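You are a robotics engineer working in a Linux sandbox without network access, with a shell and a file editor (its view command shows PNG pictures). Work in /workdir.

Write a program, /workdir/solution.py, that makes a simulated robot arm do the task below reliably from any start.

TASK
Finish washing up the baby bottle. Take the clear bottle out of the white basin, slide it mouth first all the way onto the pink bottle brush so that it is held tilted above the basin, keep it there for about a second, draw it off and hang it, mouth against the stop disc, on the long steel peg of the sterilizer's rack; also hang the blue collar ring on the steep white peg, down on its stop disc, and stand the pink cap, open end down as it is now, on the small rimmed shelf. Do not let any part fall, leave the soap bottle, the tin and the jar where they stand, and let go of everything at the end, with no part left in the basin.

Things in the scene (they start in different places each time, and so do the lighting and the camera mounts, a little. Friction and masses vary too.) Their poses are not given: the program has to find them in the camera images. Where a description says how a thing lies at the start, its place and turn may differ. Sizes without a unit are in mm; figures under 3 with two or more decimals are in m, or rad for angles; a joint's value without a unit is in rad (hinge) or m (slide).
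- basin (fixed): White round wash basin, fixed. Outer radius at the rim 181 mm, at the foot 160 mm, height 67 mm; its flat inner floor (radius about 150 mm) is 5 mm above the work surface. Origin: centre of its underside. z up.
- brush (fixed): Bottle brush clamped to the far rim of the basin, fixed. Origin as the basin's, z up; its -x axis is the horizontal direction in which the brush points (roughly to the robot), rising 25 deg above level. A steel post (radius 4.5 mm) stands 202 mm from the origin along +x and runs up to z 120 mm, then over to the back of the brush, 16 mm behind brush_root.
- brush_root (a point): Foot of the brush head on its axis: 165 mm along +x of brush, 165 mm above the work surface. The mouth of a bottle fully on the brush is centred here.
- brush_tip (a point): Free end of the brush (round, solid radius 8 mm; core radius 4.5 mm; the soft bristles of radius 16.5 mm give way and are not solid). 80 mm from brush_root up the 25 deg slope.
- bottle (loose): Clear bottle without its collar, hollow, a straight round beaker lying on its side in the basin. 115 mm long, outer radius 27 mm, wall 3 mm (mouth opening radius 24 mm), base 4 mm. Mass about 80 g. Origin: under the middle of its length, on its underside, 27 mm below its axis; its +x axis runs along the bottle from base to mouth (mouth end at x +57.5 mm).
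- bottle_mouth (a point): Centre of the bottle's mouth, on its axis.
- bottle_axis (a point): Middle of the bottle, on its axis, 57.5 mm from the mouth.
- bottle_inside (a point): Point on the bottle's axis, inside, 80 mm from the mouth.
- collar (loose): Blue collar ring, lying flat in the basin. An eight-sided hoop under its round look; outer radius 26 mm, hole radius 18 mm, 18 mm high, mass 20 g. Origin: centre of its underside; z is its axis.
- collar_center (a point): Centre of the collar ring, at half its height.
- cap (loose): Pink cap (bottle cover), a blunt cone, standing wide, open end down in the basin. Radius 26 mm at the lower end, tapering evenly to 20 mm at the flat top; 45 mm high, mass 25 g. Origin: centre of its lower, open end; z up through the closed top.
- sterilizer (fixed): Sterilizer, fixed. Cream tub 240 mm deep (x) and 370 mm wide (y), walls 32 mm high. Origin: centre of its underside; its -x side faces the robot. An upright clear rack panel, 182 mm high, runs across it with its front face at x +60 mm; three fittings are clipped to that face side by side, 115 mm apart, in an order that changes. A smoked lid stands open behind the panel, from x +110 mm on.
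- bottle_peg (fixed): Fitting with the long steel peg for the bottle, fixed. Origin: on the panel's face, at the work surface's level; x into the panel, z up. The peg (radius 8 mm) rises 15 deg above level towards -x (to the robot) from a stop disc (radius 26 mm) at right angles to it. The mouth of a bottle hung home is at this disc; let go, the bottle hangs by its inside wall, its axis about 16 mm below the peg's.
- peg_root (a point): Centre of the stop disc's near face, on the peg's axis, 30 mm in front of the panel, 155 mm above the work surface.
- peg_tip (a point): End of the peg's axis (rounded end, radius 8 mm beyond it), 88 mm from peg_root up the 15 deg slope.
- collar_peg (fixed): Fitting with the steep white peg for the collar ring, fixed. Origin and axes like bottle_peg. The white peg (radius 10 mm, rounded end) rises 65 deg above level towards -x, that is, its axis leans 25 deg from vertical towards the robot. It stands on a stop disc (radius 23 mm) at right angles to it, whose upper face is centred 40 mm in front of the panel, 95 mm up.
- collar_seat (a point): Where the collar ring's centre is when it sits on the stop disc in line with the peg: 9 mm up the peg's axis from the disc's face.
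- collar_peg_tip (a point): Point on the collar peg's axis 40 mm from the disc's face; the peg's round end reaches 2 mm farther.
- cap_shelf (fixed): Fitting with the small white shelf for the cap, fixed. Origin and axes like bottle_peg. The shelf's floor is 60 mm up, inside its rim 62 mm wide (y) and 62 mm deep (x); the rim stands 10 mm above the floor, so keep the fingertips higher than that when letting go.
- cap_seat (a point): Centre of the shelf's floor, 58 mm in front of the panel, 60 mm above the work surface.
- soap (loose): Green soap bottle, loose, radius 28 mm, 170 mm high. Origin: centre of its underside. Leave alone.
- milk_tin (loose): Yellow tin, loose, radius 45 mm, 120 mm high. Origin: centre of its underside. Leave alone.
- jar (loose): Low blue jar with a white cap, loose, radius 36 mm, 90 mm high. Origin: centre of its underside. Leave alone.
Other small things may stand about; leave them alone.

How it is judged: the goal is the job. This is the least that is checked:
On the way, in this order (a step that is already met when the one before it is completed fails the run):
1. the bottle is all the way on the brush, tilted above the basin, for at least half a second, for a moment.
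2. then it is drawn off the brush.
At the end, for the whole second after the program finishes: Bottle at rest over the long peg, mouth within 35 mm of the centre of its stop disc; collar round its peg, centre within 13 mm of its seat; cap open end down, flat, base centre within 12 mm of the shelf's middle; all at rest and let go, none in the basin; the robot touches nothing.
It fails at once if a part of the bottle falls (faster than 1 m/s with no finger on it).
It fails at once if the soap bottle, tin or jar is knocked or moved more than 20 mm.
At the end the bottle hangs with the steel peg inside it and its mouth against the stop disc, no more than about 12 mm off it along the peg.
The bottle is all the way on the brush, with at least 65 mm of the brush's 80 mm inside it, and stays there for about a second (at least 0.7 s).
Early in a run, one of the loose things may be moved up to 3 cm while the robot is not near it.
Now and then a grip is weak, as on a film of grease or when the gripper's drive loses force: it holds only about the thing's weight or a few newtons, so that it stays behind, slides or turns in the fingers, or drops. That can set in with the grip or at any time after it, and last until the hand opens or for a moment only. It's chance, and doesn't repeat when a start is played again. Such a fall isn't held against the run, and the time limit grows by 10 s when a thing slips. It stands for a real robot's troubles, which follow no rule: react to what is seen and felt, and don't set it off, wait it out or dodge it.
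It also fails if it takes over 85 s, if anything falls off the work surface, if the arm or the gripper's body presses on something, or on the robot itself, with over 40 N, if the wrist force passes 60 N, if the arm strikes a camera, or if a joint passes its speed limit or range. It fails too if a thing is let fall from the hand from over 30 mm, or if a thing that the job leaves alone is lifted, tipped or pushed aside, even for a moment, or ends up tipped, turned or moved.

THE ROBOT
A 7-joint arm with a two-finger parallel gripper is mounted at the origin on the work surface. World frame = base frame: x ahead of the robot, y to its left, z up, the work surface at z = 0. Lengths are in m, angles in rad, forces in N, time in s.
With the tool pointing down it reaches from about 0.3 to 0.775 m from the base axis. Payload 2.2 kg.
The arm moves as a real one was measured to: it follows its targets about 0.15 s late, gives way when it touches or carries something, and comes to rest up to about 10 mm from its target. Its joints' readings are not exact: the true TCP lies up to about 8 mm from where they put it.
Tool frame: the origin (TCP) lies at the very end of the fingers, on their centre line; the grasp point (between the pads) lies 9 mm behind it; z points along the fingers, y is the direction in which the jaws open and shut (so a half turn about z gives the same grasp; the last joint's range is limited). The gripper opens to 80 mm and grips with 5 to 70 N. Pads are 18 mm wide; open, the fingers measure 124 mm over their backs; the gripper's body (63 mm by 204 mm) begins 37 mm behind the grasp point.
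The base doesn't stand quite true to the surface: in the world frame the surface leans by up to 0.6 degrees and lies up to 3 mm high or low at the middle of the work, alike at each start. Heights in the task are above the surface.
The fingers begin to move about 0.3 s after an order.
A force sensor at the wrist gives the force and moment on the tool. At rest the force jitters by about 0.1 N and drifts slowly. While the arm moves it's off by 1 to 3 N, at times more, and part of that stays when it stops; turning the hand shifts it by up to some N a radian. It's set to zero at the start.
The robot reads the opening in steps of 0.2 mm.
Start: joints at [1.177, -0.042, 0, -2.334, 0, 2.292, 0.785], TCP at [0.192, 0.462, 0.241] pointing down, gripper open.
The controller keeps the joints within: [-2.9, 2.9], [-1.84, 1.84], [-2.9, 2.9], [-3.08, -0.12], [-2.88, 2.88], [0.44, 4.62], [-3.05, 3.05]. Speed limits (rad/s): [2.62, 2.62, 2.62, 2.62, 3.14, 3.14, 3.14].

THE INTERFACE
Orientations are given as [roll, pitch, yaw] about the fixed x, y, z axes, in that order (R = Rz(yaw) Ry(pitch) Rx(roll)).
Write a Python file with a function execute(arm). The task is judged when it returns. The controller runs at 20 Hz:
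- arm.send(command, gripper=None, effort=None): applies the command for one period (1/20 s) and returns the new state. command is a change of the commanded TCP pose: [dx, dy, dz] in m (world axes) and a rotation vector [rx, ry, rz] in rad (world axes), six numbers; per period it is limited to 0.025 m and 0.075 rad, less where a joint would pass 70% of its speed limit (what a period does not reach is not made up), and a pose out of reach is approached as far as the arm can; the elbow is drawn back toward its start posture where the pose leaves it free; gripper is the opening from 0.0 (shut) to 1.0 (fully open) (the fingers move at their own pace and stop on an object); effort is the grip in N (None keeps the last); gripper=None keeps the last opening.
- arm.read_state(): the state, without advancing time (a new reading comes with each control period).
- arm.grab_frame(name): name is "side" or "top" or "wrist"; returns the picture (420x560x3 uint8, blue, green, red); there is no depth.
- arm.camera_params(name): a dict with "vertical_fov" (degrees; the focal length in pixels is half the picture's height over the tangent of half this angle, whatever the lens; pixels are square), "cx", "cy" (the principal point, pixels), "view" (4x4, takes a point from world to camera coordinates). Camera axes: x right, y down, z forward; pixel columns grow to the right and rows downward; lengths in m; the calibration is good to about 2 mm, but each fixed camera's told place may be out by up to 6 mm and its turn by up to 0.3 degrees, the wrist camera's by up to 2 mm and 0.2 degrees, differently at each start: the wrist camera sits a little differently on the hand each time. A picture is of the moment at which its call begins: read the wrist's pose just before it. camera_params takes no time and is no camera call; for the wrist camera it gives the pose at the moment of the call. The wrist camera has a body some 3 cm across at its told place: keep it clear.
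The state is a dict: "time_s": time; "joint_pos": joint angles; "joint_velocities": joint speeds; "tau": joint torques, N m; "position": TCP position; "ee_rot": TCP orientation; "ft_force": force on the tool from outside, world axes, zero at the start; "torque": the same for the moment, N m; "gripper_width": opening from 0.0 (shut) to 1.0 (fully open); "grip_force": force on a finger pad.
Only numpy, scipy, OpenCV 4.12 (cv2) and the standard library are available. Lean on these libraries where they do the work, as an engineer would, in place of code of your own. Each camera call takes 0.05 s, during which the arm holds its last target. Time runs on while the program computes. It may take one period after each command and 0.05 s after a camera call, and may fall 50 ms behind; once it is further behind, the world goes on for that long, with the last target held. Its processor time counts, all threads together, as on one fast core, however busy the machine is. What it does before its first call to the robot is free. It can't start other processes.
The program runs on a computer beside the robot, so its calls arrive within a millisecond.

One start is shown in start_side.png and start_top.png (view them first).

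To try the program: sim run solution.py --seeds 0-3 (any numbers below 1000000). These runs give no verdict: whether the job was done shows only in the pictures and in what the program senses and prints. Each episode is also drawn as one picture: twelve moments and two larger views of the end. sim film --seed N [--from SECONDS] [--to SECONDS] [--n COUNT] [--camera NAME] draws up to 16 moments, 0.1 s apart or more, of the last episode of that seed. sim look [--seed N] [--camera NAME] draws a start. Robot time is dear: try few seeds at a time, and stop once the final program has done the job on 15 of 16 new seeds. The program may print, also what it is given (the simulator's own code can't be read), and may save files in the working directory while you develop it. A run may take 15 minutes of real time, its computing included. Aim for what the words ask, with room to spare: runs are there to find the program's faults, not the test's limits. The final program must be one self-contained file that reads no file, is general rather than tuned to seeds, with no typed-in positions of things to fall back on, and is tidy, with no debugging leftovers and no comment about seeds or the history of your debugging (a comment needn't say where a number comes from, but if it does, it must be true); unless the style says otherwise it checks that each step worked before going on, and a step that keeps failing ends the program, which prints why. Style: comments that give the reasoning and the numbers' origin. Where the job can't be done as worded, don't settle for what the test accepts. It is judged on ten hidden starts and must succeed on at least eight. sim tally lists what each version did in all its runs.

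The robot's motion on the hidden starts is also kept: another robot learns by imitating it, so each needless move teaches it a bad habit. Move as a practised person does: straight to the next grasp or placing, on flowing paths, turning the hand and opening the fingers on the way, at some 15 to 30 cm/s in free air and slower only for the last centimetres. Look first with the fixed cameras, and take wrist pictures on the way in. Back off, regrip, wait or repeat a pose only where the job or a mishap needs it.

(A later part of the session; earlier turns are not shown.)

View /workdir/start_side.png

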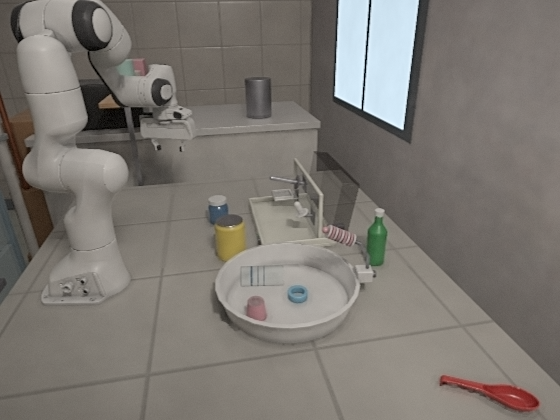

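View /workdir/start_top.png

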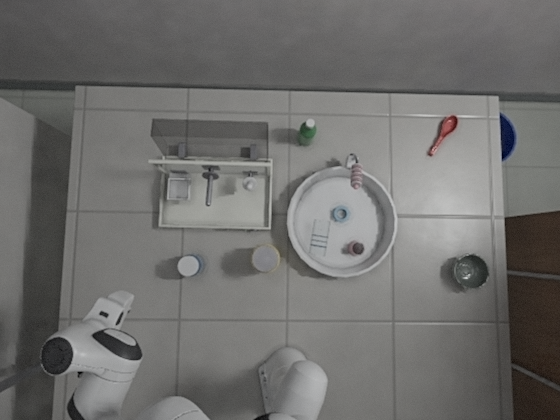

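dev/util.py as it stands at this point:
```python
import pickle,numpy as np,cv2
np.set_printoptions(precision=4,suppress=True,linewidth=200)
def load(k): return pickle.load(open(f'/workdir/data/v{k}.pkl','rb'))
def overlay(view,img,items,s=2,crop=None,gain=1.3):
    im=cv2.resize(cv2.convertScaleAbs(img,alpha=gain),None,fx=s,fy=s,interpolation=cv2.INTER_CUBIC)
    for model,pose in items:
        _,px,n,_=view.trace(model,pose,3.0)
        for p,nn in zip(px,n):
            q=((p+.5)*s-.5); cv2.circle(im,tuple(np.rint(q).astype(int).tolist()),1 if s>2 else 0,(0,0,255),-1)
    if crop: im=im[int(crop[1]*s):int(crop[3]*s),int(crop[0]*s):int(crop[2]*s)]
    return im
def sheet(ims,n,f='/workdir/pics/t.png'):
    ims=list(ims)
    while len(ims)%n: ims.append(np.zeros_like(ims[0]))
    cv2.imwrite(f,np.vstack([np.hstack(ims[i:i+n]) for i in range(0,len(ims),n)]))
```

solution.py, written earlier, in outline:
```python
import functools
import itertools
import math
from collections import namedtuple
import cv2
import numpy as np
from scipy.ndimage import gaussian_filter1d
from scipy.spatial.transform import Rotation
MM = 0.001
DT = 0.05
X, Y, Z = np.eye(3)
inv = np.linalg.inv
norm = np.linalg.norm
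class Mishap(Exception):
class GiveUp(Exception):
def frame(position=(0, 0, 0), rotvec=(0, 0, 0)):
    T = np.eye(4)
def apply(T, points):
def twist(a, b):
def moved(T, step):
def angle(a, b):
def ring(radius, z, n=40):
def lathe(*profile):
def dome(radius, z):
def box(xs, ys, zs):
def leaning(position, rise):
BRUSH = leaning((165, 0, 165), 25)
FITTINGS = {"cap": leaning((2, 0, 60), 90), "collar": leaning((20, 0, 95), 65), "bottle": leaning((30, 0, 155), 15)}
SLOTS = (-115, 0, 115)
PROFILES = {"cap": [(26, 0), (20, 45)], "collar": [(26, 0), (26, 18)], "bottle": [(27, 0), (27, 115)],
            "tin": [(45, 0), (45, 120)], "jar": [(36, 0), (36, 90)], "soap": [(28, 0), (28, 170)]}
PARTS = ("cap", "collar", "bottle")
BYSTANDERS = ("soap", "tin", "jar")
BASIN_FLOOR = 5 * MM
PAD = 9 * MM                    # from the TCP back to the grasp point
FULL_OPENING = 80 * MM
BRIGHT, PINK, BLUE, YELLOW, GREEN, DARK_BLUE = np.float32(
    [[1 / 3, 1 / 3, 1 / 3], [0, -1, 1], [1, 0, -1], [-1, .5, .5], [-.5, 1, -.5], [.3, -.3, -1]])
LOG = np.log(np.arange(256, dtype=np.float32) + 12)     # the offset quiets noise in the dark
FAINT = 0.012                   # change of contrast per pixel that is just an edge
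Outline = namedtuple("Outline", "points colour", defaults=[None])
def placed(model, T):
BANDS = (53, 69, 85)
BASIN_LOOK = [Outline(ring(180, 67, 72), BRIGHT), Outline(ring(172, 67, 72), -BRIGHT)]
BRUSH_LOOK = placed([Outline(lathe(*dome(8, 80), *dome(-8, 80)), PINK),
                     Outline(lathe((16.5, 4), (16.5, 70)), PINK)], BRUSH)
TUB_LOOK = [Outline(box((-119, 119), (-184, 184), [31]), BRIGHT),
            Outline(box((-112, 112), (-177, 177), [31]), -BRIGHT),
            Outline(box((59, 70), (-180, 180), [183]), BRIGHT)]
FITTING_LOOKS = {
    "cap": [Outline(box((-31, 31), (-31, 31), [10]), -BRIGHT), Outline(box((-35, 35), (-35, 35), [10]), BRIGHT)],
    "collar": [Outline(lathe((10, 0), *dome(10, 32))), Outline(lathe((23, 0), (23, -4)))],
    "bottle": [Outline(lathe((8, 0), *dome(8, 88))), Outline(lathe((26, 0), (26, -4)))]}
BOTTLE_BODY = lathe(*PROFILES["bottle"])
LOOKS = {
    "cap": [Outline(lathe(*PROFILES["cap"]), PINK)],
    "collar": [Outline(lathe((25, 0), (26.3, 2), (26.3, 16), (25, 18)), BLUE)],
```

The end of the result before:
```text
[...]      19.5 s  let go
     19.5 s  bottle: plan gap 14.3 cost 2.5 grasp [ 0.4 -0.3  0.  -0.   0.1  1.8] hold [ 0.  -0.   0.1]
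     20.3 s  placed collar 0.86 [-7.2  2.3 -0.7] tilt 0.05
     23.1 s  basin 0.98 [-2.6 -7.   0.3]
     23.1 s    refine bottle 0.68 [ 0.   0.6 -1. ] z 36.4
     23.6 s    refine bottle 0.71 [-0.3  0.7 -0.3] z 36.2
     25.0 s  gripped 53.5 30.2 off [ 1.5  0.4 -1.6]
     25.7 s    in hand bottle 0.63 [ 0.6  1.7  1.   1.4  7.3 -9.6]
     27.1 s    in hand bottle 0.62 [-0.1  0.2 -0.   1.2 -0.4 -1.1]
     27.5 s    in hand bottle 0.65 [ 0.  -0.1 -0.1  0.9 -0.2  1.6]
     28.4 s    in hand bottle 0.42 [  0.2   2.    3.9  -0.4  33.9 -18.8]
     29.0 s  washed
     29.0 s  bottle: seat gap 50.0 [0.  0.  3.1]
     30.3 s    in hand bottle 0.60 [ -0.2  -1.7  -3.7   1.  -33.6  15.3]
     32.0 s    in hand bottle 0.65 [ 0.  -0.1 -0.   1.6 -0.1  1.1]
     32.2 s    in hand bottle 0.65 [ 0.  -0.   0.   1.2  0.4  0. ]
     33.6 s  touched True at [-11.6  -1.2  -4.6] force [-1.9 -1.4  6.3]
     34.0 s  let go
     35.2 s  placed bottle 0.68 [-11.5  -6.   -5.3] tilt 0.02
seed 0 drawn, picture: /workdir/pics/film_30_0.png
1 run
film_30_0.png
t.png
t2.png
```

View /workdir/pics/film_30_0.png

```bash
cd /workdir; cat > dev/show.py <<'E'
import sys;sys.path.insert(0,'/workdir')
from solution import *
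from util import *
d=pickle.load(open(f'/workdir/data/r{sys.argv[1]}.pkl','rb'))
t0,t1=(float(x) for x in sys.argv[2:4]) if len(sys.argv)>2 else (0,999)
ims=[]
for f in d['frames'][2:]:
    s=f['state']
    if not t0<=s['time_s']<=t1: continue
    v=View(f['cam'],f['img']);T=frame(s['position'],Rotation.from_euler('xyz',s['ee_rot']).as_rotvec())
    P=f['poses'];it=[(BASIN_LOOK+BRUSH_LOOK,P['basin'])]+[(LOOKS[n][:1],P[n]) for n in PARTS]+[(FITTING_LOOKS[n],P['rack']@f['mounts'][n]) for n in PARTS]
    it=[(m,p) for m,p in it if apply(v.T,apply(p,m[0].points))[:,2].min()>.02]
    im=overlay(v,f['img'],it,1 if len(sys.argv)<5 else 2.01);cv2.putText(im,'%.2f'%s['time_s'],(5,20),0,.7,(0,255,255),2);ims.append(im)
sheet(ims,4 if len(sys.argv)<5 else 2)
E
cat > dev/trk.py <<'E'
import sys;sys.path.insert(0,'/workdir')
from solution import *
from util import *
np.set_printoptions(precision=1,suppress=True,linewidth=200,floatmode='fixed',formatter={'float':lambda x:'%6.1f'%x})
d=pickle.load(open(f'/workdir/data/r{sys.argv[1]}.pkl','rb'))
t0,t1,st=float(sys.argv[2]),float(sys.argv[3]),int(sys.argv[4])
pp=None
for i,(c,s,ref,trim,F) in enumerate(d['log']):
    T=frame(s['position'],Rotation.from_euler('xyz',s['ee_rot']).as_rotvec())
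    v=0 if pp is None else norm(s['position']-pp['position'])/(s['time_s']-pp['time_s']);pp=s
    if t0<=s['time_s']<=t1 and i%st==0: print('%.2f v%.2f'%(s['time_s'],v),s['position']/MM,'e',twist(transforms(ref)[0],T)/MM,'trim',trim[:3]/MM,'F',F,'w %.1f g %.1f'%(s['gripper_width']*80,s['grip_force']))
E
python3 dev/show.py 0; python3 dev/trk.py 0 0 15 3
```

View /workdir/pics/t.png

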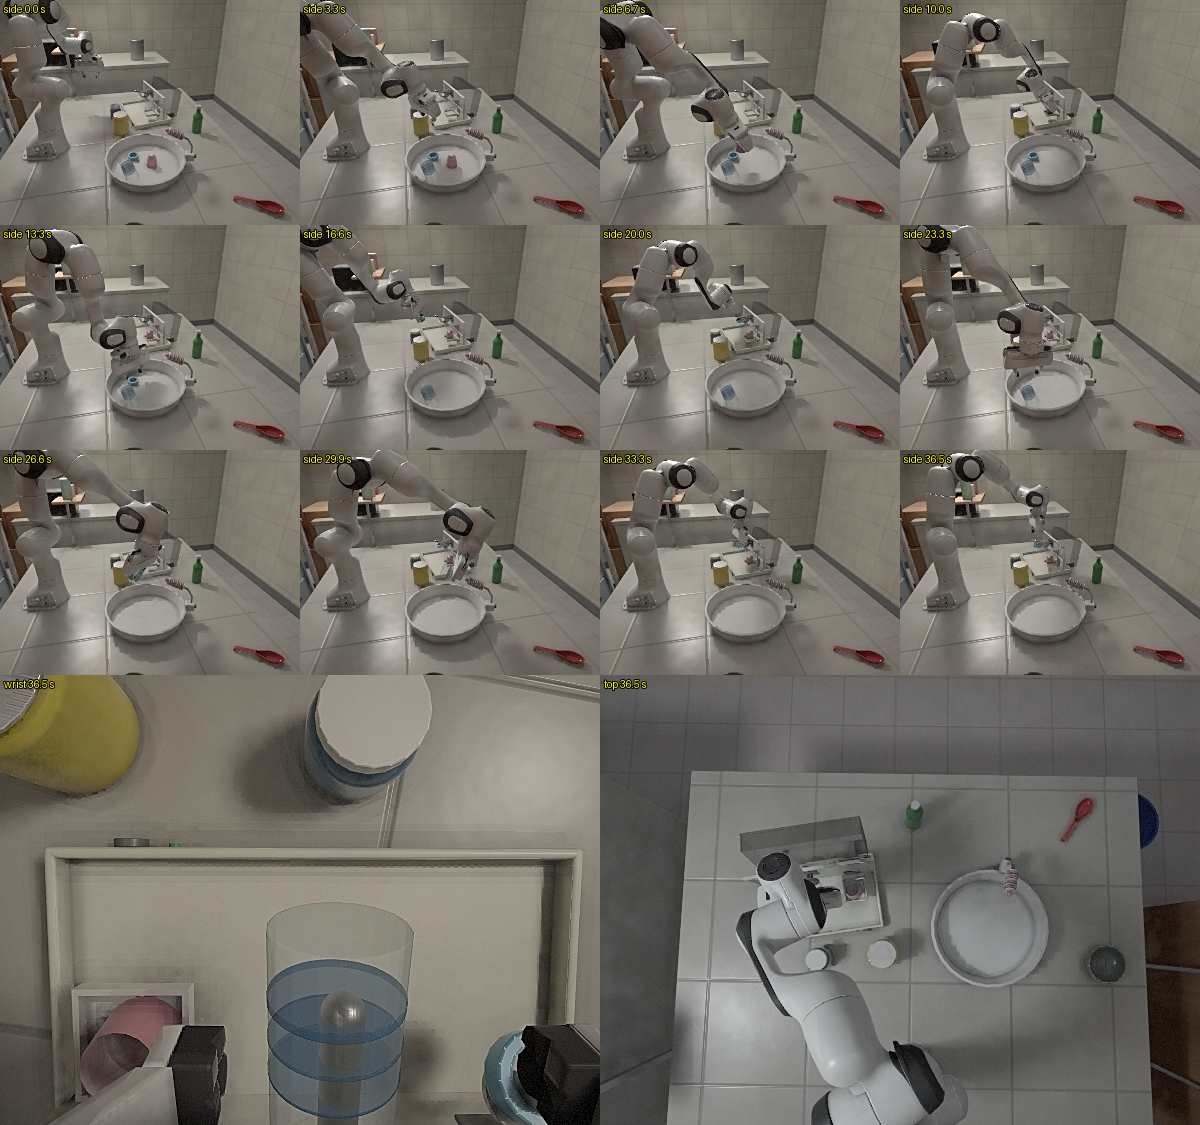

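```text
0.94 v0.00 [ 191.5  461.0  240.8] e [  -0.0    0.1    0.0   -0.0    0.0    0.1] trim [  -0.0    0.0    0.0] F [   0.1   -0.1    0.1] w 79.9 g 0.0
1.09 v0.02 [ 191.4  459.8  239.7] e [  -1.2    1.9   -0.7   -3.0    2.7    2.8] trim [   0.1   -0.2    0.0] F [  -0.1    0.4    0.5] w 79.9 g 0.0
1.24 v0.19 [ 196.7  443.5  235.6] e [  -1.6    1.6   -2.8  -21.8    9.7    7.9] trim [   0.7   -1.1    0.5] F [  -0.6    1.8   -0.1] w 77.8 g 0.0
1.39 v0.31 [ 211.7  404.4  230.4] e [   2.0   -5.7   -4.0  -33.4   11.6    3.0] trim [   0.9   -0.9    1.8] F [  -0.3    0.9   -1.3] w 74.1 g 0.0
1.54 v0.25 [ 223.7  365.3  226.4] e [   0.6   -7.3   -3.3  -17.4    7.8    3.0] trim [   0.1    1.8    3.3] F [   1.1   -0.4    0.1] w 74.1 g 0.0
1.69 v0.22 [ 232.2  333.0  223.0] e [  -4.5   -1.7   -2.0   -4.1    3.5   12.6] trim [   0.6    3.9    4.3] F [   0.3   -0.3    1.3] w 74.1 g 0.0
1.84 v0.27 [ 246.2  298.1  218.7] e [  -4.1    1.2   -1.6   -2.6    1.8   16.2] trim [   2.4    4.0    5.0] F [  -1.0    0.4   -0.5] w 74.1 g 0.0
1.99 v0.28 [ 262.6  260.2  214.2] e [  -1.2    1.2   -1.4   -1.9    4.1   18.4] trim [   3.5    3.6    5.6] F [   1.4   -0.4   -0.4] w 74.1 g 0.0
2.14 v0.25 [ 276.3  223.7  210.4] e [  -1.0    2.6   -0.4    0.5    4.1   16.8] trim [   3.9    3.0    6.0] F [   0.2   -0.2   -0.1] w 74.1 g 0.0
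2.29 v0.26 [ 289.2  187.8  206.9] e [  -1.6    4.5    0.8    2.6    1.0   14.4] trim [   4.4    1.7    6.0] F [   0.3   -0.7    0.3] w 74.1 g 0.0
2.44 v0.27 [ 303.8  150.0  203.4] e [  -0.6    4.7    2.1    4.2   -3.1   11.7] trim [   4.9   -0.0    5.6] F [  -0.4   -0.8   -0.4] w 74.1 g 0.0
2.59 v0.27 [ 318.9  112.0  199.9] e [   1.0    4.5    3.3    4.6   -7.7   10.0] trim [   4.9   -1.7    4.6] F [  -1.1   -0.5    0.3] w 74.1 g 0.0
2.74 v0.27 [ 331.9   74.3  197.1] e [   0.4    4.7    5.2    5.6  -10.3    9.8] trim [   4.5   -3.4    3.1] F [   0.0   -0.1    0.3] w 74.1 g 0.0
2.89 v0.27 [ 343.9   36.5  191.8] e [  -1.1    4.7    4.6    8.0  -11.8    8.0] trim [   4.7   -5.2    1.4] F [  -0.4   -0.6   -0.0] w 74.1 g 0.0
3.04 v0.31 [ 363.8   -3.6  191.5] e [   5.2    2.5    9.0    3.2  -25.9    5.8] trim [   4.4   -6.8   -0.9] F [   0.1   -1.3    0.7] w 74.1 g 0.0
3.19 v0.31 [ 378.1  -48.8  185.5] e [   6.0   -4.8    7.7   -1.0  -15.2  -19.5] trim [   2.1   -6.9   -4.3] F [   0.4   -0.4    0.5] w 74.1 g 0.0
3.34 v0.26 [ 389.8  -87.5  178.4] e [   4.1   -5.6    5.4   -1.5   -7.3  -21.2] trim [   0.2   -4.7   -6.9] F [   0.2   -0.9   -0.4] w 74.1 g 0.0
3.49 v0.25 [ 403.7 -121.9  174.6] e [   4.5   -2.1    6.3   -6.4   -7.9   -7.9] trim [  -1.4   -3.1   -8.9] F [  -0.1    0.1    0.7] w 74.1 g 0.0
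3.64 v0.27 [ 417.8 -158.8  171.9] e [   5.0   -1.2    8.3  -11.6   -9.5    0.7] trim [  -3.1   -2.5  -11.5] F [  -0.1    0.5    0.0] w 74.1 g 0.0
3.79 v0.25 [ 430.0 -195.6  167.9] e [   4.0   -1.9    9.8  -20.1  -11.6    0.9] trim [  -4.9   -2.0  -14.9] F [  -0.1   -0.7    0.2] w 74.1 g 0.0
3.99 v0.11 [ 441.1 -223.0  154.9] e [   0.6    2.0   11.2  -17.7    0.2   -2.5] trim [  -6.2   -1.4  -18.8] F [   0.2   -1.4   -0.1] w 74.1 g 0.0
4.14 v0.15 [ 445.7 -224.1  134.4] e [  -2.8    8.8    8.0    3.8   10.6    1.7] trim [  -5.7   -3.2  -20.0] F [  -0.1    0.1    0.2] w 74.1 g 0.0
4.29 v0.16 [ 456.0 -232.4  114.7] e [   0.3    5.2    7.1   17.7    1.2  -17.5] trim [  -5.0   -6.2  -20.0] F [   0.3    0.1    0.6] w 74.1 g 0.0
4.44 v0.17 [ 462.9 -241.8   92.5] e [   0.7   -0.2    3.2   28.7    2.0  -23.1] trim [  -5.3   -7.4  -20.0] F [  -0.1    0.3    0.2] w 74.1 g 0.0
4.64 v0.12 [ 464.7 -242.9   63.7] e [  -1.9    0.5   -6.0   35.2   10.2  -14.9] trim [  -5.1   -7.2  -19.2] F [   0.6   -0.1   -0.8] w 74.1 g 0.0
4.79 v0.07 [ 463.3 -242.8   50.7] e [  -3.6    0.8   -8.1   20.8   12.3   -2.5] trim [  -4.2   -7.5  -16.5] F [   0.0   -0.2   -0.3] w 74.1 g 0.0
4.94 v0.04 [ 463.7 -243.8   44.0] e [  -3.0   -0.3   -4.7    7.3   10.5    5.7] trim [  -2.8   -7.7  -13.8] F [   0.0    0.2    0.2] w 74.1 g 0.0
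5.09 v0.05 [ 464.5 -244.0   37.7] e [  -1.9   -0.6   -1.8    1.4    8.6    8.0] trim [  -1.9   -7.5  -12.5] F [   0.0   -0.2    0.2] w 74.1 g 0.0
5.24 v0.04 [ 464.3 -244.4   31.4] e [  -2.0   -1.1   -2.6   -0.3    7.6    5.6] trim [  -1.2   -7.2  -11.8] F [  -0.2   -0.4    0.1] w 74.1 g 0.0
5.39 v0.02 [ 462.7 -245.4   28.7] e [  -3.5   -2.0   -3.9    0.7   10.1    1.9] trim [  -0.2   -6.7  -10.6] F [  -0.2    0.5   -0.1] w 74.1 g 0.0
5.54 v0.00 [ 462.4 -245.7   28.5] e [  -3.9   -2.4   -4.1    2.7   11.1   -3.0] trim [   1.2   -5.9   -9.1] F [   0.2   -0.1    0.4] w 71.9 g 0.0
5.69 v0.01 [ 463.0 -245.1   28.4] e [  -3.3   -1.7   -4.1    4.7   11.5   -6.0] trim [   2.6   -5.1   -7.5] F [  -0.2    0.1   -0.0] w 58.3 g 0.0
5.84 v0.01 [ 464.7 -244.3   29.1] e [  -1.6   -0.9   -3.5    4.9    8.9   -7.9] trim [   3.6   -4.5   -6.1] F [   0.1   -0.1    0.2] w 44.8 g 19.8
5.99 v0.01 [ 466.0 -243.9   30.0] e [  -0.3   -0.5   -3.3    4.5    5.3   -8.0] trim [   4.1   -4.3   -4.8] F [   0.2    0.1   -0.3] w 44.8 g 19.8
6.14 v0.06 [ 468.5 -245.6   34.3] e [   2.2   -2.2   -4.8    0.8   -0.2  -13.9] trim [   3.9   -4.0   -3.4] F [   0.2    0.4   -1.1] w 44.8 g 19.8
6.29 v0.14 [ 471.6 -250.4   51.1] e [   5.8   -7.2   -3.5   -9.3  -13.1  -28.8] trim [   2.5   -2.5   -1.7] F [  -0.2   -0.2   -0.5] w 44.8 g 19.8
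6.44 v0.18 [ 463.4 -247.6   74.1] e [   2.9   -6.0   -3.3   -2.8   -0.6  -26.0] trim [   0.5    0.2   -0.5] F [   0.7   -0.6   -0.4] w 44.8 g 19.8
6.64 v0.25 [ 432.5 -235.9  107.6] e [  -6.1   -1.6   -8.4   -4.9   20.3    7.0] trim [   0.2    1.8    1.0] F [   0.0   -0.4    0.2] w 44.8 g 19.8
6.79 v0.15 [ 409.9 -230.1  121.9] e [ -12.0   -8.3  -21.4   -8.2   36.1    8.9] trim [   3.4    3.3    5.8] F [  -1.4   -0.6    0.6] w 44.8 g 19.8
6.94 v0.33 [ 415.6 -201.8  142.3] e [  -3.4   -6.2  -17.2   17.3   10.0   -0.8] trim [   7.3    6.6   14.1] F [  -1.6   -2.0    0.7] w 44.8 g 19.8
7.09 v0.40 [ 439.6 -153.8  170.5] e [  12.4    5.4    3.7   37.4  -23.5   -5.9] trim [   6.4    7.4   17.9] F [   0.7   -0.1    1.3] w 44.8 g 19.8
7.24 v0.24 [ 448.1 -113.6  180.2] e [  10.5    7.0    7.9   24.9  -19.3   -4.2] trim [   1.5    4.8   15.3] F [   1.0    1.7    2.0] w 44.8 g 19.8
7.39 v0.21 [ 449.5  -82.9  178.4] e [   1.3   -1.0    0.7    6.1   -1.3   -7.7] trim [  -1.2    3.1   13.3] F [   0.7   -0.2   -0.4] w 44.8 g 19.8
7.54 v0.27 [ 460.0  -47.4  184.8] e [   1.2   -4.1    1.8   -3.7   -5.4   -8.0] trim [  -1.4    4.1   13.2] F [  -0.4    0.5    0.2] w 44.8 g 19.8
7.69 v0.28 [ 475.3   -9.5  197.0] e [   6.0   -4.9    8.6   -4.7  -18.4   -7.0] trim [  -2.5    5.7   11.6] F [   0.2   -0.1   -0.1] w 44.8 g 19.8
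7.84 v0.27 [ 485.1   29.2  202.5] e [   5.3   -4.9    8.7   -3.4  -18.6   -5.1] trim [  -4.8    7.6    8.2] F [   0.5    0.3    0.6] w 44.8 g 19.8
7.99 v0.29 [ 493.3   70.6  204.4] e [   2.8   -2.2    5.2   -5.6  -15.1   -1.8] trim [  -6.4    9.2    5.4] F [  -0.5    0.2    0.4] w 44.8 g 19.8
8.14 v0.27 [ 503.0  111.7  206.7] e [   2.1    1.5    3.0   -9.5   -9.6    2.3] trim [  -7.4    9.5    3.7] F [  -0.1    0.7    0.3] w 44.8 g 19.8
8.34 v0.15 [ 512.4  151.3  201.1] e [  -1.0    5.9    1.8  -20.8    1.9   12.6] trim [  -8.0    8.3    2.7] F [   1.2    1.5    0.2] w 44.8 g 19.8
8.49 v0.13 [ 516.6  158.1  184.9] e [  -4.7    2.7   -0.2  -33.1    9.6   32.7] trim [  -6.9    6.3    2.3] F [  -0.8    0.6   -0.0] w 44.8 g 19.8
8.64 v0.14 [ 529.2  154.9  168.3] e [   0.3   -5.6    0.5  -26.3    3.2   23.0] trim [  -5.7    6.4    2.4] F [   0.1   -0.7   -0.9] w 44.8 g 19.8
8.79 v0.15 [ 539.7  160.4  150.4] e [   3.3   -4.9    0.2  -12.4    3.0   12.7] trim [  -6.3    8.7    2.2] F [   1.2   -0.7    0.3] w 44.8 g 19.8
8.94 v0.16 [ 544.7  171.0  129.7] e [   1.2    0.9   -3.0   -5.3    5.2    7.5] trim [  -7.4    9.8    2.4] F [  -0.1   -0.5   -0.2] w 44.8 g 19.8
9.14 v0.10 [ 549.6  175.0  107.3] e [   0.6    0.8   -4.9   -5.2    8.1   -2.2] trim [  -7.6    9.2    3.9] F [  -0.1    0.3   -0.1] w 44.8 g 19.8
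9.29 v0.04 [ 552.8  171.0  101.9] e [   3.4   -3.0    1.2   -7.8    2.3   -8.1] trim [  -8.2    9.3    5.1] F [   0.5    0.3   -0.3] w 44.8 g 19.8
9.44 v0.08 [ 548.8  169.1   94.3] e [  -0.5   -4.6    1.2    4.6   -0.4  -11.7] trim [  -9.2   10.8    4.4] F [  -0.8   -0.5    0.6] w 44.8 g 19.8
9.59 v0.06 [ 545.5  176.2   87.0] e [  -3.8    2.5   -1.4   17.5   12.2   -3.6] trim [  -8.3   11.8    4.5] F [  -0.0   -0.6   -1.2] w 44.8 g 20.0
9.74 v0.01 [ 546.2  179.7   87.1] e [   0.8    3.5    0.1   12.9    3.9   -4.6] trim [  -8.5   11.1    4.5] F [   0.6   -3.5    3.8] w 44.8 g 19.9
9.89 v0.00 [ 545.5  179.4   87.2] e [   0.0    3.2    0.2   11.7    1.7   -8.9] trim [  -8.7    9.8    4.5] F [   1.8   -4.5    0.0] w 44.8 g 19.8
10.04 v0.04 [ 544.2  184.0   87.4] e [  -1.3    7.8    0.4   14.0    2.1    7.3] trim [  -8.5    8.2    4.4] F [  -0.4    0.6   -0.2] w 55.5 g 0.0
10.19 v0.03 [ 544.2  184.0   87.2] e [  -1.0    7.9   -0.5   10.4    2.2   16.1] trim [  -8.0    5.0    4.3] F [   0.0    1.1   -0.1] w 70.2 g 0.0
10.34 v0.04 [ 546.6  179.9   90.1] e [   3.6    5.2   -2.7    7.0   -1.2    8.5] trim [  -8.2    2.5    4.8] F [   0.4   -0.4   -0.5] w 73.9 g 0.0
10.49 v0.15 [ 543.6  177.2  106.8] e [   6.7    6.0    0.3    3.3  -16.1    5.0] trim [ -10.0    0.4    5.6] F [   0.2    1.3   -0.6] w 74.1 g 0.0
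10.64 v0.19 [ 531.7  172.0  130.7] e [   4.1    6.7    3.7   -0.8  -24.1    6.0] trim [ -12.4   -1.8    4.9] F [   0.3    0.3    0.6] w 74.1 g 0.0
10.79 v0.24 [ 515.8  162.3  157.2] e [   0.8    6.8    2.9    1.1  -17.7    9.6] trim [ -13.4   -4.5    3.6] F [   0.3   -0.1   -0.0] w 74.1 g 0.0
10.99 v0.23 [ 488.2  140.0  190.0] e [  -5.6    5.4   -1.3   10.1    5.1   17.9] trim [ -13.0   -6.6    2.8] F [   0.6   -0.5    1.0] w 74.1 g 0.0
11.14 v0.31 [ 463.1  107.5  189.4] e [ -13.5   -2.4  -11.3   -1.0   32.6   17.7] trim [  -9.8   -8.0    4.4] F [  -0.4   -0.3    1.0] w 74.1 g 0.0
11.29 v0.25 [ 448.7   67.9  180.0] e [ -10.2  -10.9  -16.3  -13.1   35.1    6.5] trim [  -4.7   -5.7    9.7] F [  -0.8   -0.3   -0.9] w 74.1 g 0.0
11.44 v0.17 [ 441.7   41.3  181.2] e [   0.6   -5.2   -7.4   -3.1   13.5    1.7] trim [  -2.3   -2.0   14.9] F [   0.5   -0.8   -0.6] w 74.1 g 0.0
11.59 v0.24 [ 425.5   15.0  181.0] e [   2.3    1.0    0.2   10.2    3.4    1.1] trim [  -3.1   -1.1   16.5] F [   0.8   -0.4   -0.6] w 74.1 g 0.0
11.74 v0.28 [ 403.4  -19.3  174.0] e [  -2.0   -0.9    0.9   12.4    1.9   -2.1] trim [  -3.4   -1.3   16.3] F [  -0.4   -1.4    1.1] w 74.1 g 0.0
11.89 v0.24 [ 385.1  -51.9  166.4] e [  -2.4   -1.1    1.0   10.8   -2.5   -2.8] trim [  -2.5   -0.8   16.0] F [  -0.7   -1.1    0.1] w 74.1 g 0.0
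12.04 v0.23 [ 370.0  -81.8  159.4] e [   0.3    1.5    1.8   10.7   -7.0   -1.9] trim [  -1.9   -0.7   15.5] F [   0.3    0.2   -0.3] w 74.1 g 0.0
12.19 v0.26 [ 352.7 -114.1  153.2] e [   0.4    1.2    3.4    8.3  -10.3   -4.7] trim [  -2.2   -1.4   14.7] F [   0.8   -0.3   -0.6] w 74.1 g 0.0
12.39 v0.19 [ 330.7 -150.1  141.3] e [  -7.2   -0.6    4.7   -4.4    7.2  -16.6] trim [  -1.7   -1.6   13.3] F [  -0.8   -0.3   -0.3] w 74.1 g 0.0
12.54 v0.16 [ 341.5 -160.2  134.0] e [  -1.2   -0.1   11.6  -22.4   -4.2  -15.7] trim [   0.9   -1.5   10.8] F [  -2.0    0.5    0.1] w 74.1 g 0.0
12.69 v0.18 [ 364.4 -162.9  119.1] e [   9.0    0.4   12.5  -20.3  -18.7  -16.7] trim [  -0.3   -1.6    6.0] F [   0.4    0.6    1.1] w 74.1 g 0.0
12.84 v0.17 [ 376.5 -165.1   95.3] e [   7.4    0.1    4.9    2.6  -10.0  -21.7] trim [  -3.7   -1.8    2.2] F [  -0.1    0.5   -0.4] w 74.1 g 0.0
12.99 v0.15 [ 385.9 -168.8   74.3] e [   4.3   -1.4   -0.2   11.9   -4.9  -15.7] trim [  -6.0   -1.5    1.1] F [   0.1   -1.0   -0.4] w 74.1 g 0.0
13.19 v0.08 [ 394.2 -166.4   54.4] e [   4.0    3.2   -1.8    6.1    0.0    0.4] trim [  -7.6   -1.7    1.6] F [   1.0   -0.7   -0.2] w 74.1 g 0.0
13.34 v0.07 [ 390.9 -166.0   43.6] e [  -0.0    3.7   -1.5    0.7    2.5    2.9] trim [  -8.7   -3.1    2.3] F [   0.3    0.2   -0.5] w 74.1 g 0.0
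13.49 v0.06 [ 388.6 -167.9   34.1] e [  -1.9    1.6   -0.5    0.9    1.5    0.9] trim [  -8.3   -4.2    2.7] F [  -0.7    0.5    0.3] w 74.1 g 0.0
13.64 v0.07 [ 389.8 -168.4   24.3] e [  -0.3    0.8   -0.6    2.0   -0.6    1.5] trim [  -7.7   -4.6    2.9] F [   0.2   -0.3   -0.3] w 74.1 g 0.0
13.79 v0.04 [ 390.6 -168.2   16.8] e [   0.8    0.9   -1.9    0.0   -0.8    4.7] trim [  -7.8   -5.0    3.3] F [   0.0    0.0   -0.1] w 74.1 g 0.0
13.94 v0.02 [ 389.6 -170.5   15.6] e [  -0.0   -1.5   -1.4   -8.4    1.9    7.0] trim [  -8.1   -5.1    4.0] F [   0.1    0.3   -0.2] w 74.1 g 0.0
14.09 v0.02 [ 388.9 -173.4   15.9] e [  -0.7   -4.5   -1.0  -10.9    2.0   -3.0] trim [  -7.9   -4.1    4.5] F [  -0.2    0.2   -0.1] w 74.1 g 0.0
14.24 v0.00 [ 389.4 -174.4   16.0] e [  -0.2   -5.4   -0.9   -9.4    1.7   -9.7] trim [  -7.7   -2.3    4.8] F [   0.2   -0.3    0.1] w 63.3 g 0.0
14.39 v0.01 [ 389.7 -172.8   15.6] e [   0.1   -3.8   -1.3   -6.8    3.9   -7.6] trim [  -7.6   -0.4    5.2] F [  -0.3   -0.5    1.2] w 52.6 g 25.0
14.54 v0.01 [ 390.9 -171.6   15.7] e [   1.2   -2.7   -1.9   -4.8    4.2   -4.0] trim [  -7.8    0.9    5.8] F [  -0.2   -0.4    2.2] w 52.6 g 25.0
14.69 v0.06 [ 392.6 -172.8   20.5] e [   2.9   -3.9   -3.0   -4.8   -2.5   -1.0] trim [  -8.4    1.9    6.7] F [   0.1   -0.1   -1.8] w 52.6 g 25.0
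14.84 v0.15 [ 396.7 -173.8   39.4] e [   7.4   -5.0    0.3   -5.7  -25.2   -2.9] trim [ -10.2    3.5    7.5] F [   0.5   -0.0   -0.6] w 52.6 g 25.0
14.99 v0.20 [ 390.4 -174.9   65.8] e [   4.2   -7.0    2.6   -9.7  -14.9  -10.6] trim [ -12.7    5.7    7.0] F [   0.1   -0.6   -0.5] w 52.6 g 25.0
```

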